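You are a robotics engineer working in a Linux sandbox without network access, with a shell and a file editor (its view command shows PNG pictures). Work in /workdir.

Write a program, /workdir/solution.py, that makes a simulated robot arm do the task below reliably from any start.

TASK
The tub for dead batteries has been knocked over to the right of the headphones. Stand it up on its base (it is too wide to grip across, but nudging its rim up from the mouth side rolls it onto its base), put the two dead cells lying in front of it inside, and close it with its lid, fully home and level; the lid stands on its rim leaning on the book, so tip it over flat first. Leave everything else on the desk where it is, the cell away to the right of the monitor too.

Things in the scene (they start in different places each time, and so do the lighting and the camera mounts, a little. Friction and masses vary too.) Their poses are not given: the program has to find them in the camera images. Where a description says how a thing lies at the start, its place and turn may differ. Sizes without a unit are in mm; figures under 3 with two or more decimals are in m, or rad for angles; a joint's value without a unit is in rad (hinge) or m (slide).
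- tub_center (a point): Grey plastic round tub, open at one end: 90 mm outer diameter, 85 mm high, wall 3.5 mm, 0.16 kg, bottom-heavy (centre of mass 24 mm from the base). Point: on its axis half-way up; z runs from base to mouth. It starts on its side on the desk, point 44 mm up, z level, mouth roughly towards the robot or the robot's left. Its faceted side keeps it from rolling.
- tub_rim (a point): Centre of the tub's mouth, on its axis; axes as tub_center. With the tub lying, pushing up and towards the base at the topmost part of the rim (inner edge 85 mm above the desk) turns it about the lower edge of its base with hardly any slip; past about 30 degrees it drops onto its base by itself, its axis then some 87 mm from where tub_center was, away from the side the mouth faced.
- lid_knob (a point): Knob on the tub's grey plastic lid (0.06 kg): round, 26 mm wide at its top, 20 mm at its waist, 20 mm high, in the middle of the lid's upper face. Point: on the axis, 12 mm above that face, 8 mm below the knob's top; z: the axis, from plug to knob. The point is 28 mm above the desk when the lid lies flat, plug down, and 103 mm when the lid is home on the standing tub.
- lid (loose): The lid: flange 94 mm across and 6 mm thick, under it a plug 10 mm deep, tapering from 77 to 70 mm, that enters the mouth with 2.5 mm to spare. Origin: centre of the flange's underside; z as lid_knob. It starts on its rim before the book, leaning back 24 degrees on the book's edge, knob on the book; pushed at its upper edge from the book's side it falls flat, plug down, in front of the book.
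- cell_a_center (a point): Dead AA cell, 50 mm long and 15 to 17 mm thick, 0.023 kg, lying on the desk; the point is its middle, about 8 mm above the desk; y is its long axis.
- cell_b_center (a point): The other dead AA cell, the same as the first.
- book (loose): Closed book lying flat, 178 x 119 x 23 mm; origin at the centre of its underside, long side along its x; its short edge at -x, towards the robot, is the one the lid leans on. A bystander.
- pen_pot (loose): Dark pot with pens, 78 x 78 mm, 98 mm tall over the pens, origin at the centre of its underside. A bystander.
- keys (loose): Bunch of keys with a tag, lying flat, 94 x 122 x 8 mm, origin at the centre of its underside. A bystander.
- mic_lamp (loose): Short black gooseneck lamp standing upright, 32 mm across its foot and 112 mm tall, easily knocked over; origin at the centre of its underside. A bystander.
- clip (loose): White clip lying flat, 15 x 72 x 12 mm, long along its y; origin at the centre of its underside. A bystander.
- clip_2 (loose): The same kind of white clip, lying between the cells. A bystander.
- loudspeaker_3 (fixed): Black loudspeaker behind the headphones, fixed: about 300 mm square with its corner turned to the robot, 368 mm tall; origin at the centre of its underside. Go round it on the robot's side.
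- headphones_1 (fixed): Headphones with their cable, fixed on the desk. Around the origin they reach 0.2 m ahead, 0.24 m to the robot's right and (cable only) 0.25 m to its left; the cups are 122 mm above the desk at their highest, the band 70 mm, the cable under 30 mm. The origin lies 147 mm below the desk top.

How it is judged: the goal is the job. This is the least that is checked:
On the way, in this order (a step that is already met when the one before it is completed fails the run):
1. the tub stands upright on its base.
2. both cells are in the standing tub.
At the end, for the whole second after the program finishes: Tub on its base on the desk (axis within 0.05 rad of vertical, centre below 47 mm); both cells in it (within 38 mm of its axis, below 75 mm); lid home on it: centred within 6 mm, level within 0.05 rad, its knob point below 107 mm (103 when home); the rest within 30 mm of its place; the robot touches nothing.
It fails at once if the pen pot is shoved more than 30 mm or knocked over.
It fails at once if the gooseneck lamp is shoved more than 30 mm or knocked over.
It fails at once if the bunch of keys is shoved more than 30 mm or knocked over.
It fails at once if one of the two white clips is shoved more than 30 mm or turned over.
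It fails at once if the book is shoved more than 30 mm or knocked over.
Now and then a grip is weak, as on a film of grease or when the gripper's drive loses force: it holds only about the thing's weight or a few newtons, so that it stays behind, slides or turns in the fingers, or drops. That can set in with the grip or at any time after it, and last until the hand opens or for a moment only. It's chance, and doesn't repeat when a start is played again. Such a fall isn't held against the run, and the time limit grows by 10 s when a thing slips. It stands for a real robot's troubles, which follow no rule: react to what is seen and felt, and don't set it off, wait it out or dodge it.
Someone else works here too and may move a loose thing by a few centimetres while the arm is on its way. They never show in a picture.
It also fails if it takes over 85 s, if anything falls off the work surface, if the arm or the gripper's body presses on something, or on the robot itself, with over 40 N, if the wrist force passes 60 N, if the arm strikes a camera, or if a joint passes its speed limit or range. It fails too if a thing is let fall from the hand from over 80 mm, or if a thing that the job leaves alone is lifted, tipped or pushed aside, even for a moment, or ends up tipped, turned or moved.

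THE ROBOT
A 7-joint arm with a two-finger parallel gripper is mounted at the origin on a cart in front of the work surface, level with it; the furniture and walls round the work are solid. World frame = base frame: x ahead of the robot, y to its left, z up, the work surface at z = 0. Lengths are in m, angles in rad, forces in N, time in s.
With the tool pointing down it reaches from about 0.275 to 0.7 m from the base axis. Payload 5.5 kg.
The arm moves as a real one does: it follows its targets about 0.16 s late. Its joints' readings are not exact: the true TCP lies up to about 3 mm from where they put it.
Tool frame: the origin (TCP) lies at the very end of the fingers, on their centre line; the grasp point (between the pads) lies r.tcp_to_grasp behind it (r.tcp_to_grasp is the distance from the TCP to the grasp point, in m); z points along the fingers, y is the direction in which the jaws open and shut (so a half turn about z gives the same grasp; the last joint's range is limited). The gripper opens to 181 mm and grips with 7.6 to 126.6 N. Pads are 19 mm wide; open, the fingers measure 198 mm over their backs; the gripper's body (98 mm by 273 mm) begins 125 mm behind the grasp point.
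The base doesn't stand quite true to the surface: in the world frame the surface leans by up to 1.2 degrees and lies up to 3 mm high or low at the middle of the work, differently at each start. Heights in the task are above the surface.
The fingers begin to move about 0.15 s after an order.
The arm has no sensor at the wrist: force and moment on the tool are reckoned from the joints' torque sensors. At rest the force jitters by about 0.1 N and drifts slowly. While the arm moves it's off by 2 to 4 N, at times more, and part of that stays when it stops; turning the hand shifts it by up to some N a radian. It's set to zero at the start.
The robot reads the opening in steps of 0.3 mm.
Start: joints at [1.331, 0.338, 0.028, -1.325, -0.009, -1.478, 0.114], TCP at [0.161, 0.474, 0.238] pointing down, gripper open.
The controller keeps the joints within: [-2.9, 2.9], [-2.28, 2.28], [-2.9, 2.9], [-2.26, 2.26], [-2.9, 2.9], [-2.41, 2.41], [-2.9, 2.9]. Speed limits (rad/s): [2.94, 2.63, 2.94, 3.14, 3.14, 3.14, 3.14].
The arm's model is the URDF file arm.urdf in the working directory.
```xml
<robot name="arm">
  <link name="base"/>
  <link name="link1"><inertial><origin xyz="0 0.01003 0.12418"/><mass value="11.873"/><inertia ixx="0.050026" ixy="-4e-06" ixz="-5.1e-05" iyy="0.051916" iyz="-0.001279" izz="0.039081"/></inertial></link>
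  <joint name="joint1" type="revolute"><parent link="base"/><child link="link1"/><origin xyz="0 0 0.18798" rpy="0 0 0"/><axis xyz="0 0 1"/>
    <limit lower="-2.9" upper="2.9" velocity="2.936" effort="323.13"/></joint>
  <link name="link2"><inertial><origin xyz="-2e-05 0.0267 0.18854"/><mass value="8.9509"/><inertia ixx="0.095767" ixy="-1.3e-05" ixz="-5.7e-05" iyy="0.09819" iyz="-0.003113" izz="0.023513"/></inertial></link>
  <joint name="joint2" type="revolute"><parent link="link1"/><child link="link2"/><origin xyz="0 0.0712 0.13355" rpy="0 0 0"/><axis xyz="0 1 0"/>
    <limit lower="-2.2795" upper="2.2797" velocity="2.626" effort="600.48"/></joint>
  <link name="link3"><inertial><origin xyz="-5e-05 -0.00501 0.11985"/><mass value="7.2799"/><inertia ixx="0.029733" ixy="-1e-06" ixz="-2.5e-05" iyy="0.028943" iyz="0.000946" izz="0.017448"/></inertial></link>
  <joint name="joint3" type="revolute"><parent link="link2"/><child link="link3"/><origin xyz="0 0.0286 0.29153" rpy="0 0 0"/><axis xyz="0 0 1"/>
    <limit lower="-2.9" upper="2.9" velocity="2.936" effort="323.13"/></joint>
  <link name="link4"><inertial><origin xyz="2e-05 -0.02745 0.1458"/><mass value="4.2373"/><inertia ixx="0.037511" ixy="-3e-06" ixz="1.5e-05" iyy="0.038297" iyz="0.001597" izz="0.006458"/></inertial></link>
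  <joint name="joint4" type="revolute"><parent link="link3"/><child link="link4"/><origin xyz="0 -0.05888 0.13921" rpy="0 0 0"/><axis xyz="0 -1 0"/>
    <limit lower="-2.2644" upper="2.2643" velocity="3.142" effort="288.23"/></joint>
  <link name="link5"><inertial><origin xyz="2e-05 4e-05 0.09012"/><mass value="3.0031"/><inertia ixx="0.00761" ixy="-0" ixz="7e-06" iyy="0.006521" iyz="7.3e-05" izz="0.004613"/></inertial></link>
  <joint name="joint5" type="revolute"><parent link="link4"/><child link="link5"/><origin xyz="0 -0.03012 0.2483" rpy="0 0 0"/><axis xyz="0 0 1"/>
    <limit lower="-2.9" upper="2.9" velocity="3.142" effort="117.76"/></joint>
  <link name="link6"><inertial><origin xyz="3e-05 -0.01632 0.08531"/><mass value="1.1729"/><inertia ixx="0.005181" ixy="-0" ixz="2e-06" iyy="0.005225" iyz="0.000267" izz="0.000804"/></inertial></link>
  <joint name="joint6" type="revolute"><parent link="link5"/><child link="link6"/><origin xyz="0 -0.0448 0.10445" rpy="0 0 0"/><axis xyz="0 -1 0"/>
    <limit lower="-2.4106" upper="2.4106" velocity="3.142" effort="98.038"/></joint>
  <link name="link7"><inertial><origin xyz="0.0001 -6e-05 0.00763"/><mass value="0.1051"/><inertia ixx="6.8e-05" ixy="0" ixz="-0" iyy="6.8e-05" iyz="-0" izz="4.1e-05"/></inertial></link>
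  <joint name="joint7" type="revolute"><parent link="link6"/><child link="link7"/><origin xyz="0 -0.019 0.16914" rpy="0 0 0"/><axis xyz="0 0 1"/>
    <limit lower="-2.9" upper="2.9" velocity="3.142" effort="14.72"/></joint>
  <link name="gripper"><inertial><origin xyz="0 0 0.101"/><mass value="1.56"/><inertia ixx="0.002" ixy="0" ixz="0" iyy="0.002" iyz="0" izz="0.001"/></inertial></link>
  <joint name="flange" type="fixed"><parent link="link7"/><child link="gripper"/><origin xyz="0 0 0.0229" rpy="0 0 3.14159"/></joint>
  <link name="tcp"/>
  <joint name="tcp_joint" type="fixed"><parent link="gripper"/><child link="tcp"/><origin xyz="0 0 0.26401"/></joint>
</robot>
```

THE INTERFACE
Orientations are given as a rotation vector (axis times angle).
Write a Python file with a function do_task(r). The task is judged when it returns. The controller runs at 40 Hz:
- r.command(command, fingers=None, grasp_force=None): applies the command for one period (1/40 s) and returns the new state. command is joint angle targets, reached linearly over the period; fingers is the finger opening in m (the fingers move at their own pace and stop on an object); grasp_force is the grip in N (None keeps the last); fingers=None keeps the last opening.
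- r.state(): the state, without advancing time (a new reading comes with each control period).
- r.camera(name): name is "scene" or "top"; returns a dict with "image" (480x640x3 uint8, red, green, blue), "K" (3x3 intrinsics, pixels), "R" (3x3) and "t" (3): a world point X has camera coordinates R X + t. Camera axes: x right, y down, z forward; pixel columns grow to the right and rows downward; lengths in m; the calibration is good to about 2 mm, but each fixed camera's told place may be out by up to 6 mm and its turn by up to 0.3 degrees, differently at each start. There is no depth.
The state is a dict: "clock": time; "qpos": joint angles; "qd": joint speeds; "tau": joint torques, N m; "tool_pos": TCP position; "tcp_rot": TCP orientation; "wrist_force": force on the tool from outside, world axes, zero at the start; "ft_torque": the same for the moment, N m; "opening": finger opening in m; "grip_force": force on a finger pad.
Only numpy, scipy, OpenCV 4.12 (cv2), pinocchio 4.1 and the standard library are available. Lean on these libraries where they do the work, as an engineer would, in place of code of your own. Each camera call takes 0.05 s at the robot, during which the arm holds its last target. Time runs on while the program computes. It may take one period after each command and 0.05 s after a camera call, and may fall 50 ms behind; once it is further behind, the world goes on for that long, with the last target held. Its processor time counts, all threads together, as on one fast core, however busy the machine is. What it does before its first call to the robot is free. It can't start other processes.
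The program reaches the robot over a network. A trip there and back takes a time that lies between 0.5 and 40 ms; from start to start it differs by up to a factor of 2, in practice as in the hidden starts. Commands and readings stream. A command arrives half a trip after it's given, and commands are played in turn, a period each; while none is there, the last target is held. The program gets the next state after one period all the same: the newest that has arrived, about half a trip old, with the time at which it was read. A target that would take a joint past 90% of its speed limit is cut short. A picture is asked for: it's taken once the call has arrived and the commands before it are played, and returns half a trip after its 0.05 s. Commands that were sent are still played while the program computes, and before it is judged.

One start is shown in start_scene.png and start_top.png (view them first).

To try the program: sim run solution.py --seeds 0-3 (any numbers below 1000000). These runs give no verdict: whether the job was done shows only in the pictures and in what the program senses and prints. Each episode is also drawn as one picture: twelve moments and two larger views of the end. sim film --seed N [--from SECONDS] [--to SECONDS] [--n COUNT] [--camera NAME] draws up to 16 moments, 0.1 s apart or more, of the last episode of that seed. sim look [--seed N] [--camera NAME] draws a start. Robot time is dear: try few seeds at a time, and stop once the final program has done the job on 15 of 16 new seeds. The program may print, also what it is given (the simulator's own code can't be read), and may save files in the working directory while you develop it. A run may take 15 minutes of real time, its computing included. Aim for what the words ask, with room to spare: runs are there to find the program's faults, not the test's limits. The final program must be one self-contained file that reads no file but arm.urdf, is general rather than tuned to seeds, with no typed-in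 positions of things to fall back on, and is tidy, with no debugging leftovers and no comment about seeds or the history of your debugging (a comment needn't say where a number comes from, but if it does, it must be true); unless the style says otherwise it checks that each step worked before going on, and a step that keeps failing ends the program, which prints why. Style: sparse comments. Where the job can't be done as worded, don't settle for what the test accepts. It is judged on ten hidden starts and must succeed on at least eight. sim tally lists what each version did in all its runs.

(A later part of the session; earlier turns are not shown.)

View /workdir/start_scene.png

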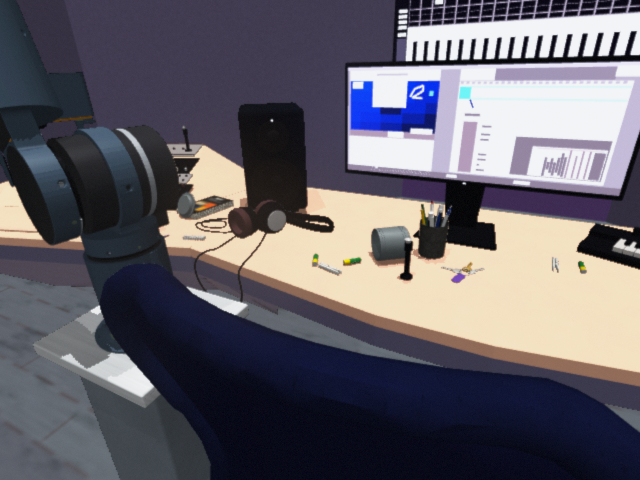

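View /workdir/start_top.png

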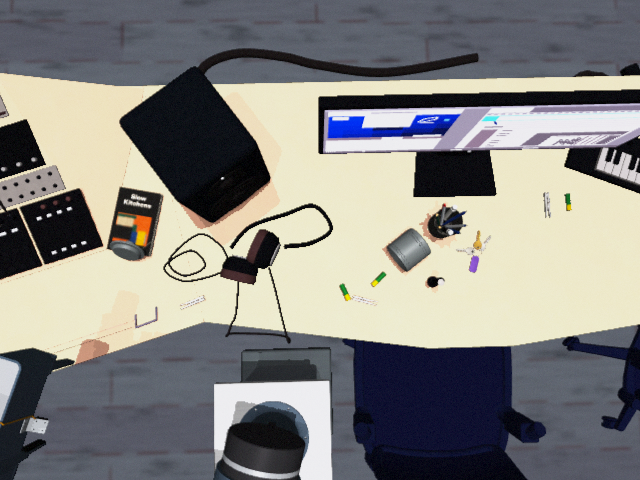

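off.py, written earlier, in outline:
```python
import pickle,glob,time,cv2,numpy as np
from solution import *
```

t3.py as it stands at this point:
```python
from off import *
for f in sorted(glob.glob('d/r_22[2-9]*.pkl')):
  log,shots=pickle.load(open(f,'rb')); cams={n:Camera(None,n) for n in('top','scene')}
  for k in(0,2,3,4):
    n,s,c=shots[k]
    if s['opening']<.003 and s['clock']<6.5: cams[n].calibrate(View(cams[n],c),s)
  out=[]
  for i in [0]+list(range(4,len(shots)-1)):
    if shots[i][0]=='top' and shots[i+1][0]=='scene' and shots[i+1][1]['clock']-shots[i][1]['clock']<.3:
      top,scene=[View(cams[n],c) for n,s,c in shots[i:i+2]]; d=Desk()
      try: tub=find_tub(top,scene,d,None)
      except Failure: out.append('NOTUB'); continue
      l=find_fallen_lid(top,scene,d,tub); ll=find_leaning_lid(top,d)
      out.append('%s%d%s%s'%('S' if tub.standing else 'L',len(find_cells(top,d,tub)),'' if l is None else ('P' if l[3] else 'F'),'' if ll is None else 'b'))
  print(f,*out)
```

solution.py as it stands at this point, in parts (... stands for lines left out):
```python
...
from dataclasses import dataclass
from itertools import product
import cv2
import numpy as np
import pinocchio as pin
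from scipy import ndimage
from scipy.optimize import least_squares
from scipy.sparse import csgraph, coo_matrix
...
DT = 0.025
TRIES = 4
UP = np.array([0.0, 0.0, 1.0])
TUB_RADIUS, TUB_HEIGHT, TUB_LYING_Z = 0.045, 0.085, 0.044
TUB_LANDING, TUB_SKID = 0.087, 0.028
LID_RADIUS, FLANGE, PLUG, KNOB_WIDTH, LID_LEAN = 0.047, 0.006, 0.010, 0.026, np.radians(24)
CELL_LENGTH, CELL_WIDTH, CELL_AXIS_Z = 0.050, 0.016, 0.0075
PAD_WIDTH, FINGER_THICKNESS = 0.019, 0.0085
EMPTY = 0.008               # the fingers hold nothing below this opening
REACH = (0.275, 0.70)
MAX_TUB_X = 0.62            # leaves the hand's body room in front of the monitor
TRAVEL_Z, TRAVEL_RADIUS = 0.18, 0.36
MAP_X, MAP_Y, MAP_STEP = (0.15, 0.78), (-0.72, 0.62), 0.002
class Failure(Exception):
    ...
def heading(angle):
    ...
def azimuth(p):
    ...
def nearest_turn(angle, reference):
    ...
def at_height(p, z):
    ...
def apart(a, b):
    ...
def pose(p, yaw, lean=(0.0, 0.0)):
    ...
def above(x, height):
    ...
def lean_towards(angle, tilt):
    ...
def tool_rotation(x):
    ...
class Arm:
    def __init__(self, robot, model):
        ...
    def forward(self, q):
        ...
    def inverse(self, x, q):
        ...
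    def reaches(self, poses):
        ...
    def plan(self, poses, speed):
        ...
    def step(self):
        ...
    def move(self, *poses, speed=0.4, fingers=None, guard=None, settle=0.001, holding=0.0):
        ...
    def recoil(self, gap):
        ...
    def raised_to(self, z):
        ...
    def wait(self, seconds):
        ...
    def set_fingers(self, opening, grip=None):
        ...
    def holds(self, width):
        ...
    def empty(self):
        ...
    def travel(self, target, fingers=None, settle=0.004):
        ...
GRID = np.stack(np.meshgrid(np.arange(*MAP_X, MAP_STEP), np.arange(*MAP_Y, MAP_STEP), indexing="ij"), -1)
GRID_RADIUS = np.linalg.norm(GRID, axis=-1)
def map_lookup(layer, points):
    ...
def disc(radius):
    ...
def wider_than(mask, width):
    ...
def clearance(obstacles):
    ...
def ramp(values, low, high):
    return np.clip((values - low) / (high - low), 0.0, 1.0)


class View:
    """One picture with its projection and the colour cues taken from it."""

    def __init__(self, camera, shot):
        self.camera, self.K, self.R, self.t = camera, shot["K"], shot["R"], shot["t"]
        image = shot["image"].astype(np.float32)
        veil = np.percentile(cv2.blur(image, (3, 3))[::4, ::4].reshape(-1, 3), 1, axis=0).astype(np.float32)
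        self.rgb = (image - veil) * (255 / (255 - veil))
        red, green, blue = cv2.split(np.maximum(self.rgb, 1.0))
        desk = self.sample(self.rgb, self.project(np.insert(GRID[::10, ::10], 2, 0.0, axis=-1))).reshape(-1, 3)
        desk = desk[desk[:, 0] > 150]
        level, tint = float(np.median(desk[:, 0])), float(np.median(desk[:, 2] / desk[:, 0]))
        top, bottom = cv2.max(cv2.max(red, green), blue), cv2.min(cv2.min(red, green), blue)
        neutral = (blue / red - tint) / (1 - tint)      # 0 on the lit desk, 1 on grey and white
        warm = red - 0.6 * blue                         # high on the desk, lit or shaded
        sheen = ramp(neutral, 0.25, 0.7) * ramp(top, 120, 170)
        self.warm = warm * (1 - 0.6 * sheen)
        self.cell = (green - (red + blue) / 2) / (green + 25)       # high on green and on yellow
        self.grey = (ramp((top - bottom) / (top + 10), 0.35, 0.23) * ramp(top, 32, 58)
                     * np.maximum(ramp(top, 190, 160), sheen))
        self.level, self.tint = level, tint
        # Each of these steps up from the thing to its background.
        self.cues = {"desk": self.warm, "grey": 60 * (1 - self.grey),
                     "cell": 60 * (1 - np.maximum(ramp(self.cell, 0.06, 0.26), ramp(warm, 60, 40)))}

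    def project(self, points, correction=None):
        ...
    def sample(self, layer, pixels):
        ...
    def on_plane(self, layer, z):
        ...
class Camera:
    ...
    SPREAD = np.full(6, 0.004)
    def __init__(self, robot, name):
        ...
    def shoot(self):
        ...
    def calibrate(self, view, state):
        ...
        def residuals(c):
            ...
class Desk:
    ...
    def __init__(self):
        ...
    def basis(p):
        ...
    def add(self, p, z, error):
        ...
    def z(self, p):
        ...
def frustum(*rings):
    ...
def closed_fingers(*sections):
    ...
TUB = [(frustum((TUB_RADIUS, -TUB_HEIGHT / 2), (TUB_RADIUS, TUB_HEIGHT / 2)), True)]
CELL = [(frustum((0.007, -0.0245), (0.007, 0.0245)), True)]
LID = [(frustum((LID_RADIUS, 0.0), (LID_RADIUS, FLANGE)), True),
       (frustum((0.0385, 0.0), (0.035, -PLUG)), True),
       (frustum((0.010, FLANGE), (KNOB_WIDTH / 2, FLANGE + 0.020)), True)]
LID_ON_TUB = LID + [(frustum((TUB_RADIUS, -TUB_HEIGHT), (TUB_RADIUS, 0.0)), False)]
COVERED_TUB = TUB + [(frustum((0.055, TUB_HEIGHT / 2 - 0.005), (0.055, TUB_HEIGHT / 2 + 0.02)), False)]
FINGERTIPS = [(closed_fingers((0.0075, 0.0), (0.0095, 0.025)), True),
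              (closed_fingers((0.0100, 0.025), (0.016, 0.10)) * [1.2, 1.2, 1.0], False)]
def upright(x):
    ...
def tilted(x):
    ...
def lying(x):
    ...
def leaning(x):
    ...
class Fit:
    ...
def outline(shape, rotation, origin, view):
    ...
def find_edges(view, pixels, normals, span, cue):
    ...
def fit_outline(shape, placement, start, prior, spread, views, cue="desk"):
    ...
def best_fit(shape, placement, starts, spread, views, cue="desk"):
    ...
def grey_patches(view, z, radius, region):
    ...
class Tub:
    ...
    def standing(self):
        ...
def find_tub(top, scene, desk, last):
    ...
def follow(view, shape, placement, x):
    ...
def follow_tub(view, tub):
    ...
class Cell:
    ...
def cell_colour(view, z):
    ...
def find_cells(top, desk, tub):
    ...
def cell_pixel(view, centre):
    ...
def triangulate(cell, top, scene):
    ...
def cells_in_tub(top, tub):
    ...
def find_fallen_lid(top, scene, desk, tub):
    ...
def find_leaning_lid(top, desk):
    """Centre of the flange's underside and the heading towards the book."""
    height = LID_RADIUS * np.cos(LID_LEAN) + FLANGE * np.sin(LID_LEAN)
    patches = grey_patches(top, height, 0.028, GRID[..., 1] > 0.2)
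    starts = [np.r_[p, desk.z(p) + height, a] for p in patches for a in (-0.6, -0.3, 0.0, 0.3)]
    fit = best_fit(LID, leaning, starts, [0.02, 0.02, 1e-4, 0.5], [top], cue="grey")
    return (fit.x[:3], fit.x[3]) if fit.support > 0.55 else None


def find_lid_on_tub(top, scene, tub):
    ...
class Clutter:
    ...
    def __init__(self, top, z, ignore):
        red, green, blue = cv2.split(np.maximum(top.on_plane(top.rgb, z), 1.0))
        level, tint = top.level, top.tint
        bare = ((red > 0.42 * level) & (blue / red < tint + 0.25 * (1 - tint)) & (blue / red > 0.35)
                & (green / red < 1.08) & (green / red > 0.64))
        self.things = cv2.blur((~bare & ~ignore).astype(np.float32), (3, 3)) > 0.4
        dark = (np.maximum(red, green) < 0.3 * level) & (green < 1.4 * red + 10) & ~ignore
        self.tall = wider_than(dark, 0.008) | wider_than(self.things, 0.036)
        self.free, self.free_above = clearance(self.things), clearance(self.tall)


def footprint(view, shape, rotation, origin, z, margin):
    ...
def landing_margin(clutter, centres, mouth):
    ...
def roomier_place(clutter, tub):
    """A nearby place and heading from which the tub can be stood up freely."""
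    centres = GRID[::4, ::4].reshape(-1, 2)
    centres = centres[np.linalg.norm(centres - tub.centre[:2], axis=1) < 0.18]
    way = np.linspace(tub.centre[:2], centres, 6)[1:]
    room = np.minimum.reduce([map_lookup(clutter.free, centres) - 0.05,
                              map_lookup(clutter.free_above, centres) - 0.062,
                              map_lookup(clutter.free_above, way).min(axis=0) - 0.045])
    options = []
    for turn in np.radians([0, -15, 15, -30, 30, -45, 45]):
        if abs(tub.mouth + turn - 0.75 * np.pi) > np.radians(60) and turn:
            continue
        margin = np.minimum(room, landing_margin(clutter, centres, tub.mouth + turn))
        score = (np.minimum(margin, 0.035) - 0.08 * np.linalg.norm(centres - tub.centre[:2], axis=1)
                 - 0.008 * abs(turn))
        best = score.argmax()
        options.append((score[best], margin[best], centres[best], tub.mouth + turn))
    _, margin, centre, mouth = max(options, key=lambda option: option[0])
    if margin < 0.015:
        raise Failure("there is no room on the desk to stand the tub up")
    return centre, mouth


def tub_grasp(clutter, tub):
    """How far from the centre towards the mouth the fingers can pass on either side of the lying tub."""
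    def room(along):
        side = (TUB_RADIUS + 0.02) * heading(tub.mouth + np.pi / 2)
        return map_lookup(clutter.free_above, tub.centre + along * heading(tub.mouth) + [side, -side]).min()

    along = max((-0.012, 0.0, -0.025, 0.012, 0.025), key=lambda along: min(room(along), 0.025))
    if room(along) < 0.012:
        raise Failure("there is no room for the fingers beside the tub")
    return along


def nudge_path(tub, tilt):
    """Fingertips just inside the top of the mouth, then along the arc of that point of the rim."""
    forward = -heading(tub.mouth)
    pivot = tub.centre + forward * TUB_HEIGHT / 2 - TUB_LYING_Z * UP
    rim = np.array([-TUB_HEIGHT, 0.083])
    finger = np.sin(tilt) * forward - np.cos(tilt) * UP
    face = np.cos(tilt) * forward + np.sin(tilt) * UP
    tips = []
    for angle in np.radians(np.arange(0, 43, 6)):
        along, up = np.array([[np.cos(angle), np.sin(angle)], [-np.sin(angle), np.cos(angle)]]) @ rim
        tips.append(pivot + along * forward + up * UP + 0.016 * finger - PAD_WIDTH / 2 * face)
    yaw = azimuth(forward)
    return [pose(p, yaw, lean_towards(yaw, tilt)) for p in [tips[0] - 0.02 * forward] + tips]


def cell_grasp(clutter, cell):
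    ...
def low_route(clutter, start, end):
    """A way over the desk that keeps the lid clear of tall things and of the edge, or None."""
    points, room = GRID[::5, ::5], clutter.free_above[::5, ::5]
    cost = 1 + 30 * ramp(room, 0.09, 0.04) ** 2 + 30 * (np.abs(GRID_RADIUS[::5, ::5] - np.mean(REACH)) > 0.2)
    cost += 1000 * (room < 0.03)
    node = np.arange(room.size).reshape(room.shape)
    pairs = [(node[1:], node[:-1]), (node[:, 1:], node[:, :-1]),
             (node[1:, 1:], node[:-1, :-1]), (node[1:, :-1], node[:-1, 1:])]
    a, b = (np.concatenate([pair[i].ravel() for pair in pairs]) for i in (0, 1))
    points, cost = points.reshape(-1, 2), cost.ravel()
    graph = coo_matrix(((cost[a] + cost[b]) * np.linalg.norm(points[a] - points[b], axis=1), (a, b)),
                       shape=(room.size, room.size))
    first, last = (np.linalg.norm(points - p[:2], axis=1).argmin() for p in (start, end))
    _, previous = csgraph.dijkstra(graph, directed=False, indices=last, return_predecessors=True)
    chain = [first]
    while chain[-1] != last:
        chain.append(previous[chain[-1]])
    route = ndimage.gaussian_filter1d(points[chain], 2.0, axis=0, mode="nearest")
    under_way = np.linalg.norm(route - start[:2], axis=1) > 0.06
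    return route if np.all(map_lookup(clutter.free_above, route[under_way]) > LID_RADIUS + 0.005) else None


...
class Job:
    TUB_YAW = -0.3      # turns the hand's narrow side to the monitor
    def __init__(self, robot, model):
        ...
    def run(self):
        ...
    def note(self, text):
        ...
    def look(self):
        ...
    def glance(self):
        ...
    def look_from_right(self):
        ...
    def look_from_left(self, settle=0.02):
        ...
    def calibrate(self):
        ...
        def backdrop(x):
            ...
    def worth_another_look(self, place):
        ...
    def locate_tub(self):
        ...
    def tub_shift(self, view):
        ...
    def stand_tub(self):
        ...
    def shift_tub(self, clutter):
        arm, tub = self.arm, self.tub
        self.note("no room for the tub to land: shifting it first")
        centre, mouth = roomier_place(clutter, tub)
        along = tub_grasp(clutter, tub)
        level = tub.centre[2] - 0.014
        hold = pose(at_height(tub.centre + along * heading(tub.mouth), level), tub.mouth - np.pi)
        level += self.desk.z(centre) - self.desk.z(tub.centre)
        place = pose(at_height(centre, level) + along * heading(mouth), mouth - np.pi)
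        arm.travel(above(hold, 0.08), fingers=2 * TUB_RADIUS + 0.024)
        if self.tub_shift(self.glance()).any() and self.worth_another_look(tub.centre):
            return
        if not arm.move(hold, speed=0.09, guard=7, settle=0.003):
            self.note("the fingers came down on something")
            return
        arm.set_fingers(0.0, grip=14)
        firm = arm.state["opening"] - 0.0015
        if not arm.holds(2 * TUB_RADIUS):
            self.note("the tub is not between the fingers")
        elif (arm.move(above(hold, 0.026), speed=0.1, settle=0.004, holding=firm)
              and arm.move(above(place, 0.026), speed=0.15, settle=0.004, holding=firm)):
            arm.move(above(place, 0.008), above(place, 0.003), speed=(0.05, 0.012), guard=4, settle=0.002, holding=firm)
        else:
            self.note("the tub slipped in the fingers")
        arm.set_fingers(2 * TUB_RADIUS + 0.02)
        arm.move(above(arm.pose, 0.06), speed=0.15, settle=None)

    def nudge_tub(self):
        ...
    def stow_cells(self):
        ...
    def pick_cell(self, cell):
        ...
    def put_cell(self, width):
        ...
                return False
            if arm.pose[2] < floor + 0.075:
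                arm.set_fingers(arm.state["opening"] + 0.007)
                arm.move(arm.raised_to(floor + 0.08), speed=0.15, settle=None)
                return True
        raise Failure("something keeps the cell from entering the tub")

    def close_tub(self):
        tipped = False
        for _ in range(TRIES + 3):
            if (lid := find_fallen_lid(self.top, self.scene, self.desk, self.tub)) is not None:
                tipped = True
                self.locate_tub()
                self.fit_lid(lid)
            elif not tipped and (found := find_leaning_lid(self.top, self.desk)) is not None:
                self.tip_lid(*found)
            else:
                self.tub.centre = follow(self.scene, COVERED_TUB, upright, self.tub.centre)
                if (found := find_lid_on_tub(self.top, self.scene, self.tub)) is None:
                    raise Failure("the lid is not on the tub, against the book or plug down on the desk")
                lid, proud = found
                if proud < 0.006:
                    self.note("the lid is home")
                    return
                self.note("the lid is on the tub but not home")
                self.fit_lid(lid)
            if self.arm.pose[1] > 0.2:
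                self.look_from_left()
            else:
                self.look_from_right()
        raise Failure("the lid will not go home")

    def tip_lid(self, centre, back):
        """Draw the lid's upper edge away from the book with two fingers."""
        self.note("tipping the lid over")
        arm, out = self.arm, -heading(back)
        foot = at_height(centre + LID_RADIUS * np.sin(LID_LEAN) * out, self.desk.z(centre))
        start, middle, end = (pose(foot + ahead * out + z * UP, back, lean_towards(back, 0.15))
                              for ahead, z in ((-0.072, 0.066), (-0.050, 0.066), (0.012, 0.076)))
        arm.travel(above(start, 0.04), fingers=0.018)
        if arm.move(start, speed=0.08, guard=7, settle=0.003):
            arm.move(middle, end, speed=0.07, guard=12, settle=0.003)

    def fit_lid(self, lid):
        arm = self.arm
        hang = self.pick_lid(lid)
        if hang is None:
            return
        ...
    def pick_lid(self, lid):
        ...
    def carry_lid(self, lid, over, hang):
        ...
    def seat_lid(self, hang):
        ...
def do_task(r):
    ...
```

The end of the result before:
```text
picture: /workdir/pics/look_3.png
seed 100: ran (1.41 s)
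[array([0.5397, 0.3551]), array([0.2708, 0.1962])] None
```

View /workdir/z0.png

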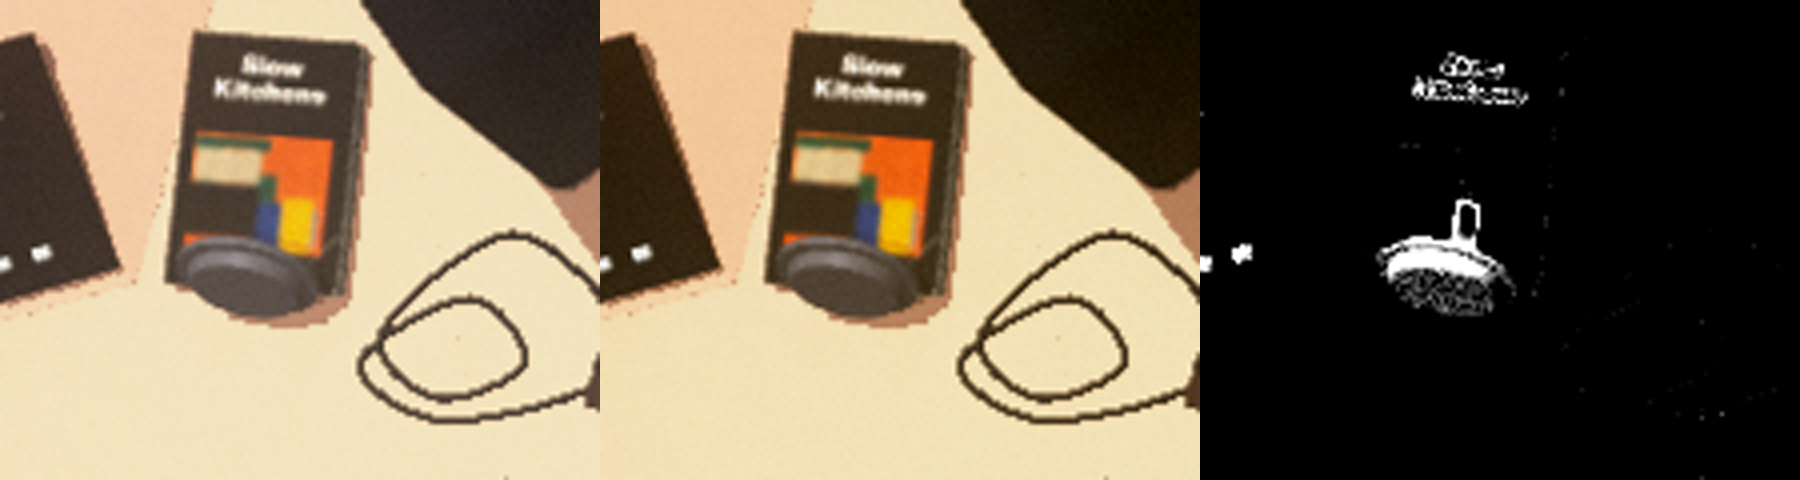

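```bash
cd /workdir; mkdir -p L; for i in $(seq 200 259) 105; do p=$(sim look --seed $i --camera top | awk '{print $2}'); mv $p L/t$i.png; done; cat > lk.py <<'E'
from off import *
base=pickle.load(open(sorted(glob.glob('d/g_*.pkl'))[0],'rb'))['top']
g0=cv2.cvtColor(base['image'],cv2.COLOR_RGB2GRAY)
def load(f):
    """start picture with a calibration recovered by registering it to a calibrated one"""
    im=cv2.imread(f)[...,::-1].copy(); g=cv2.cvtColor(im,cv2.COLOR_RGB2GRAY)
    W=np.eye(2,3,dtype='f4'); B=lambda a,s:cv2.GaussianBlur((a>150).astype('f4'),(0,0),s)
    for s in(10,3): _,W=cv2.findTransformECC(B(g0,s),B(g,s),W,cv2.MOTION_AFFINE,(3,40,1e-4))
    return dict(image=im,K=np.vstack([W,[0,0,1]])@base['K'],R=base['R'],t=base['t'])
if __name__=='__main__':
    S=[pickle.load(open(f,'rb'))['top'] for f in sorted(glob.glob('d/g_*.pkl'))]+[load(f) for f in sorted(glob.glob('L/t*.png'))]
    pickle.dump(S,open('d/tops.pk','wb')); print(len(S))
E
python3 lk.py; python3 - <<'E'
s=open('solution.py').read()
def rep(a,b,n=1):
    global s
    assert s.count(a)==n,(a,s.count(a)); s=s.replace(a,b)
rep('''        veil = np.percentile(cv2.blur(image, (3, 3))[::4, ::4].reshape(-1, 3), 1, axis=0).astype(np.float32)
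''','''        # Glare adds an uneven veil; the darkest colours in each neighbourhood show how much.
        darkest = cv2.erode(cv2.blur(image, (3, 3))[::2, ::2], np.ones((55, 55), np.uint8))
        veil = cv2.resize(cv2.blur(np.minimum(darkest, 70), (31, 31)), image.shape[1::-1])
''')
open('solution.py','w').write(s)
E
cat > t6.py <<'E'
from off import *
import solution
bf=solution.best_fit; sup=[]
def b(*a,**k):
    f=bf(*a,**k); sup.append(round(float(f.support),2)); return f
solution.best_fit=b
S=pickle.load(open('d/tops.pk','rb')); R=[]
for k,c in enumerate(S):
    top=View(Camera(None,'top'),c); d=Desk()
    l=find_leaning_lid(top,d); ls=sup[-1]
    try: tub=find_tub(top,top,d,None); ts=sup[-1]
    except Failure: print(k,'NOTUB'); continue
    n=len(find_cells(top,d,tub)); R.append((ls,k,top,l))
    if ls<.8 or ts<.85 or n!=2 or tub.standing or not(l is not None and -.6<l[1]<0.05): print(k,ls,l,ts,tub,n)
R.sort(key=lambda r:r[0]); c=(slice(180,300),slice(70,200)); Z=lambda a:cv2.resize(a[c].clip(0,255).astype('u1'),(260,240))
cv2.imwrite('z0.png',np.vstack([np.hstack([Z(r[2].rgb[...,::-1]) for r in R[:6]]),np.hstack([Z(np.dstack([r[2].grey*255]*3)) for r in R[:6]])]))
print([r[:2] for r in R[:10]])
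E
python3 t6.py
```

View /workdir/z0.png

```text
76
73 0.35 None 0.97 Tub(centre=array([ 0.4264, -0.2138,  0.0384]), mouth=np.float64(3.184652448228533)) 2
[(0.35, 73), (0.82, 69), (0.87, 13), (0.88, 68), (0.89, 4), (0.89, 16), (0.89, 59), (0.9, 12), (0.9, 25), (0.9, 60)]
```

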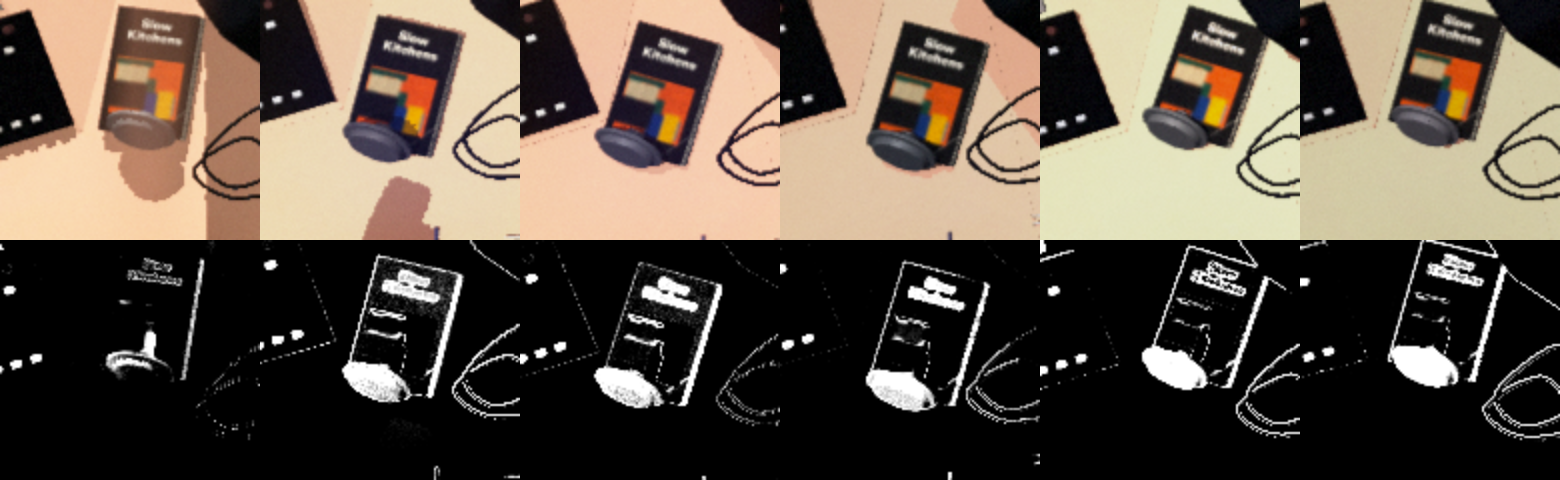

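```bash
cd /workdir; python3 - <<'E'
s=open('solution.py').read()
def rep(a,b,n=1):
    global s
    assert s.count(a)==n,(a,s.count(a)); s=s.replace(a,b)
def between(a,b,new):
    global s
    i=s.index(a);j=s.index(b,i); s=s[:i]+new+s[j:]
between("    def __init__(self, camera, shot):","        self.rgb =",'''    def __init__(self, camera, shot, strong_glare=False):
        self.camera, self.shot, self.K, self.R, self.t = camera, shot, shot["K"], shot["R"], shot["t"]
        image = shot["image"].astype(np.float32)
        # Glare adds an uneven veil; the darkest colours in each neighbourhood show how much.
        size, most = (25, 110) if strong_glare else (55, 35)
        small = cv2.blur(image, (3, 3))[::2, ::2]
        darkest = np.minimum(cv2.erode(small, np.ones((size, size), np.uint8)), float(np.percentile(small, 1)) + most)
        veil = cv2.resize(cv2.blur(darkest, (size // 2, size // 2)), image.shape[1::-1])
''')
between("    def close_tub","    def tip_lid",'''    def close_tub(self):
        tipped = False
        for _ in range(TRIES + 3):
            state, lid = self.locate_lid(tipped)
            if state == "home":
                self.note("the lid is home")
                return
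            self.note(f"the lid is {state}")
            if state == "leaning on the book":
                self.tip_lid(lid[:3], lid[3])
            else:
                tipped = True
                self.fit_lid(lid)
            if self.arm.pose[1] > 0.2:
                self.look_from_left()
            else:
                self.look_from_right()
        raise Failure("the lid will not go home")

    def locate_lid(self, tipped):
        for strong_glare in (False, True):
            top, scene = (View(v.camera, v.shot, True) if strong_glare else v for v in (self.top, self.scene))
            if (lid := find_fallen_lid(top, scene, self.desk, self.tub)) is not None:
                self.locate_tub()
                return "on the desk", lid
            if not tipped and (lid := find_leaning_lid(top, self.desk)) is not None:
                return "leaning on the book", lid
            tub = Tub(follow(scene, COVERED_TUB, upright, self.tub.centre))
            if tipped and (found := find_lid_on_tub(top, scene, tub)) is not None:
                lid, proud = found
                if apart(tub.centre, self.tub.centre) > 0.01:
                    self.tub = tub
                return "home" if proud < 0.006 else "askew on the tub", lid
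        raise Failure("the lid is not on the tub, against the book or plug down on the desk")

''')
rep('        self.note("tipping the lid over")\n','')
rep("return (fit.x[:3], fit.x[3]) if fit.support > 0.55 else None","return fit.x if fit.support > 0.62 else None")
rep('''        tub = Tub(follow(scene''','''        tub = Tub(follow(scene''')
rep('''        self.tall = wider_than(dark, 0.008) | wider_than(self.things, 0.036)
        self.free, self.free_above = clearance(self.things), clearance(self.tall)
''','''        bulky = wider_than(self.things, 0.036)
        thicker_than_cable = dark & (cv2.blur(dark.astype(np.float32), (7, 7)) > 0.56)
        self.free, self.free_above = clearance(self.things), clearance(dark | bulky)
        self.free_over_cables = clearance(wider_than(thicker_than_cable, 0.004) | bulky)
''')
rep("np.maximum(red, green) < 0.3 * level","np.maximum(red, green) < 0.36 * level")
rep("self.things = cv2","things = cv2"); s=s.replace("self.things","things")
rep("clutter.free_above[::5, ::5]","clutter.free_over_cables[::5, ::5]"); rep("map_lookup(clutter.free_above, route","map_lookup(clutter.free_over_cables, route")
rep("way).min(axis=0) - 0.045]","way).min(axis=0) - 0.035]")
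between("def tub_grasp","def nudge_path",'''def tub_grasp(clutter, tub):
    """Where along its axis to hold the lying tub, and the hand's turn: across it, or else end to end."""
    def room(grasp):
        along, turn = grasp
        side = (TUB_RADIUS + 0.019) * heading(tub.mouth + turn + np.pi / 2)
        return map_lookup(clutter.free_above, tub.centre + along * heading(tub.mouth) + [side, -side]).min()

    grasps = [(along, 0.0) for along in (-0.012, 0.0, -0.025, 0.012, 0.025)] + [(0.0, np.pi / 2)]
    best = max(grasps, key=lambda grasp: min(room(grasp), 0.03))
    if room(best) < 0.016:
        raise Failure("there is no room for the fingers beside the tub")
    return best


''')
rep("        along = tub_grasp(clutter, tub)\n","        along, turn = tub_grasp(clutter, tub)\n        yaw = nearest_turn(tub.mouth + turn, azimuth(tub.centre))\n")
rep("level), tub.mouth - np.pi)","level), yaw)"); rep("heading(mouth), mouth - np.pi)","heading(mouth), yaw + mouth - tub.mouth)")
rep("if not arm.holds(2 * TUB_RADIUS):","if not arm.holds(TUB_HEIGHT if turn else 2 * TUB_RADIUS):")
open('solution.py','w').write(s)
E
cat > t6.py <<'E'
from off import *
import solution
bf=solution.best_fit; sup=[]
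def b(*a,**k):
    f=bf(*a,**k); sup.append(round(float(f.support),2)); return f
solution.best_fit=b
S=pickle.load(open('d/tops.pk','rb')); R=[]; maps=[]; ns=0
for k,c in enumerate(S):
    top=View(Camera(None,'top'),c); d=Desk()
    l=find_leaning_lid(top,d); ls=sup[-1]; l2=find_leaning_lid(View(top.camera,c,True),d); ls2=sup[-1]
    tub=find_tub(top,top,d,None); ts=sup[-1]; cells=find_cells(top,d,tub); n=len(cells)
    if ls<.8 or ls2<.7 or ts<.85 or n!=2 or tub.standing: print(k,ls,l,ls2,l2,ts,tub,n)
    pl=lying(np.r_[tub.centre,tub.mouth]); own=footprint(top,TUB,*pl,0,.008); cl=Clutter(top,0,own)
    for c_ in cells:
        try:
            g=cell_grasp(Clutter(top,.006,footprint(top,CELL,*lying(np.r_[c_.centre,c_.axis]),.006,.005)),c_)
            if g[3]<.039 or g[2]>.02 or apart(g[0],c_.centre)>1e-4: print(k,'cell',g[0]-c_.centre,g[2:])
        except Failure as e: print(k,e)
    m=np.clip(top.on_plane(top.rgb,0),0,255).astype('u1')[...,::-1].copy(); m[cl.free==0]=(255,100,0); m[cl.free_above==0]=(0,0,255); m[cl.free_over_cables==0]=0
    if landing_margin(cl,tub.centre[None,:2],tub.mouth)[0]<=.012:
        ns+=1
        try:
            roomier_place(cl,tub); g=tub_grasp(cl,tub)
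            if g[0]!=-.012: print(k,'grasp',g,tub)
        except Failure as e: print(k,e,tub)
    l=l if l is not None else l2
    if l is not None:
      if low_route(Clutter(top,0,own|footprint(top,LID,*leaning(l),0,.008)),l[:3]-.075*heading(l[3]),tub.centre) is None: print(k,'noroute')
    if k in(1,5,10,13,14,15,69,73,20,30,40,50): maps.append(m[::-1,::-1][:,50:])
print(ns); cv2.imwrite('z1.png',np.vstack([np.hstack(maps[i:i+3]) for i in range(0,12,3)]))
E
python3 t6.py; python3 t3.py
```

View /workdir/z1.png

```text
6 cell [-0.0039 -0.0008  0.    ] (0.05, 0.07400000000000001)
10 0.94 [ 0.4773  0.386   0.0454 -0.2125] 0.65 [ 0.476   0.3891  0.0454 -0.3653] 0.98 Tub(centre=array([ 0.4688, -0.4208,  0.0378]), mouth=np.float64(1.8871127055687893)) 2
12 cell [0.0074 0.0094 0.    ] (0.016, 0.04)
13 0.87 [ 0.4908  0.4118  0.0454 -0.3061] 0.57 None 0.98 Tub(centre=array([ 0.5111, -0.2341,  0.0437]), mouth=np.float64(2.4159982490227923)) 2
14 0.95 [ 0.5249  0.3519  0.0454 -0.0778] 0.49 None 1.0 Tub(centre=array([ 0.4805, -0.3443,  0.0374]), mouth=np.float64(1.7656780075752159)) 2
14 cell [0. 0. 0.] (0.05, 0.07400000000000001)
19 cell [0.003  0.0004 0.    ] (0.016, 0.04)
24 cell [-0.008 -0.009  0.   ] (0.016, 0.04)
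29 0.91 [ 0.4867  0.385   0.0454 -0.1982] 0.49 None 1.0 Tub(centre=array([ 0.4816, -0.2749,  0.0466]), mouth=np.float64(2.392975522258058)) 2
30 0.98 [ 0.521   0.3837  0.0454 -0.256 ] 0.63 [ 0.5212  0.3909  0.0454 -0.4533] 0.98 Tub(centre=array([ 0.4038, -0.2792,  0.0496]), mouth=np.float64(3.2415865796450296)) 2
35 0.94 [ 0.5253  0.3707  0.0454 -0.2042] 0.55 None 1.0 Tub(centre=array([ 0.5735, -0.3454,  0.0436]), mouth=np.float64(3.3839423864883305)) 2
36 grasp (0.0, 1.5707963267948966) Tub(centre=array([ 0.5344, -0.3881,  0.044 ]), mouth=np.float64(3.2496071825108412))
38 0.95 [ 0.5204  0.3721  0.0454 -0.1772] 0.69 [ 0.5201  0.3727  0.0454 -0.1973] 0.97 Tub(centre=array([ 0.3806, -0.3305,  0.0485]), mouth=np.float64(3.031921553243495)) 2
38 cell [-0.0017 -0.0057  0.    ] (0.016, 0.04)
38 grasp (-0.025, 0.0) Tub(centre=array([ 0.3806, -0.3305,  0.0485]), mouth=np.float64(3.031921553243495))
40 0.98 [ 0.5152  0.3702  0.0454 -0.0712] 0.63 [ 0.5147  0.3701  0.0454 -0.0741] 1.0 Tub(centre=array([ 0.4734, -0.3511,  0.0444]), mouth=np.float64(2.086569378677369)) 2
43 0.95 [ 0.5115  0.3688  0.0454 -0.1781] 0.69 [ 0.511   0.3692  0.0454 -0.2198] 1.0 Tub(centre=array([ 0.5183, -0.3791,  0.0407]), mouth=np.float64(2.05827568125969)) 2
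43 there is no room for the fingers beside the cell
44 grasp (0.012, 0.0) Tub(centre=array([ 0.4491, -0.3665,  0.0418]), mouth=np.float64(2.0851514486272764))
45 cell [0.0115 0.0035 0.    ] (0.016, 0.04)
46 cell [-0.0028 -0.0011  0.    ] (0.016, 0.04)
47 there is no room on the desk to stand the tub up Tub(centre=array([ 0.4946, -0.3714,  0.0408]), mouth=np.float64(2.4349721878195094))
48 cell [-0.0105  0.0058  0.    ] (0.016, 0.04)
51 1.0 [ 0.5226  0.3855  0.0454 -0.2442] 0.67 [ 0.5218  0.3865  0.0454 -0.3079] 1.0 Tub(centre=array([ 0.5219, -0.334 ,  0.0365]), mouth=np.float64(2.0442152420596704)) 2
57 cell [0. 0. 0.] (0.05, 0.07400000000000001)
59 grasp (-0.025, 0.0) Tub(centre=array([ 0.4032, -0.3988,  0.049 ]), mouth=np.float64(2.8500085591153406))
60 grasp (0.0, 1.5707963267948966) Tub(centre=array([ 0.4406, -0.3423,  0.0477]), mouth=np.float64(2.6985840877226135))
61 0.93 [ 0.5216  0.375   0.0454 -0.3826] 0.65 [ 0.521   0.3758  0.0454 -0.4041] 1.0 Tub(centre=array([ 0.416 , -0.2983,  0.0468]), mouth=np.float64(2.019074939004534)) 2
62 cell [0.0034 0.0049 0.    ] (0.016, 0.04)
64 0.94 [ 0.4909  0.3886  0.0454 -0.1998] 0.69 [ 0.4906  0.39    0.0454 -0.2559] 1.0 Tub(centre=array([ 0.4608, -0.3463,  0.0422]), mouth=np.float64(1.8937378039950437)) 2
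64 grasp (0.0, 0.0) Tub(centre=array([ 0.4608, -0.3463,  0.0422]), mouth=np.float64(1.8937378039950437))
66 0.94 [ 0.5203  0.3652  0.0454 -0.284 ] 0.53 None 0.98 Tub(centre=array([ 0.4468, -0.2254,  0.0514]), mouth=np.float64(2.3224714701934124)) 2
67 cell [0. 0. 0.] (0.05, 0.07400000000000001)
67 cell [-0.0065 -0.0017  0.    ] (0.016, 0.04)
69 0.84 [ 0.4731  0.3964  0.0454 -0.2652] 0.52 None 0.98 Tub(centre=array([ 0.4049, -0.2361,  0.0427]), mouth=np.float64(2.8715805404883152)) 2
70 0.98 [ 0.5024  0.3666  0.0454 -0.119 ] 0.63 [ 0.5024  0.368   0.0454 -0.1013] 0.98 Tub(centre=array([ 0.52  , -0.2514,  0.044 ]), mouth=np.float64(2.238495621402015)) 2
71 grasp (0.0, 0.0) Tub(centre=array([ 0.4596, -0.3958,  0.044 ]), mouth=np.float64(2.521809993586343))
73 0.35 None 0.27 None 0.97 Tub(centre=array([ 0.4264, -0.2138,  0.0384]), mouth=np.float64(3.184407190157774)) 2
49
d/r_22210557.pkl L2b S2b S0b S0F S0
d/r_22212078.pkl L2b L2b L2b S2b S0b S0F
d/r_22398098.pkl L2b L2b S2b S0b S0F S0
d/r_22398357.pkl L2b L2b S2b S0b S0F S0
d/r_22402132.pkl L2b L2b S2b S0b S0F S0
d/r_22404336.pkl L2b L2b S2b S0b S0F S0
d/r_22530381.pkl L2b L2b S2b S2b S0b S0F S0P
d/r_22534158.pkl L2b L2b S2b S2b S0b S0F S0F S0P S0P
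d/r_22635844.pkl L2b L2b S2b S2b S0b S0F NOTUB S0
d/r_22837242.pkl L2b L2b L2b S2b S0b S0F S0P
d/r_22845100.pkl L2b L2b L2b S2b S0b S0F S0P S0
```

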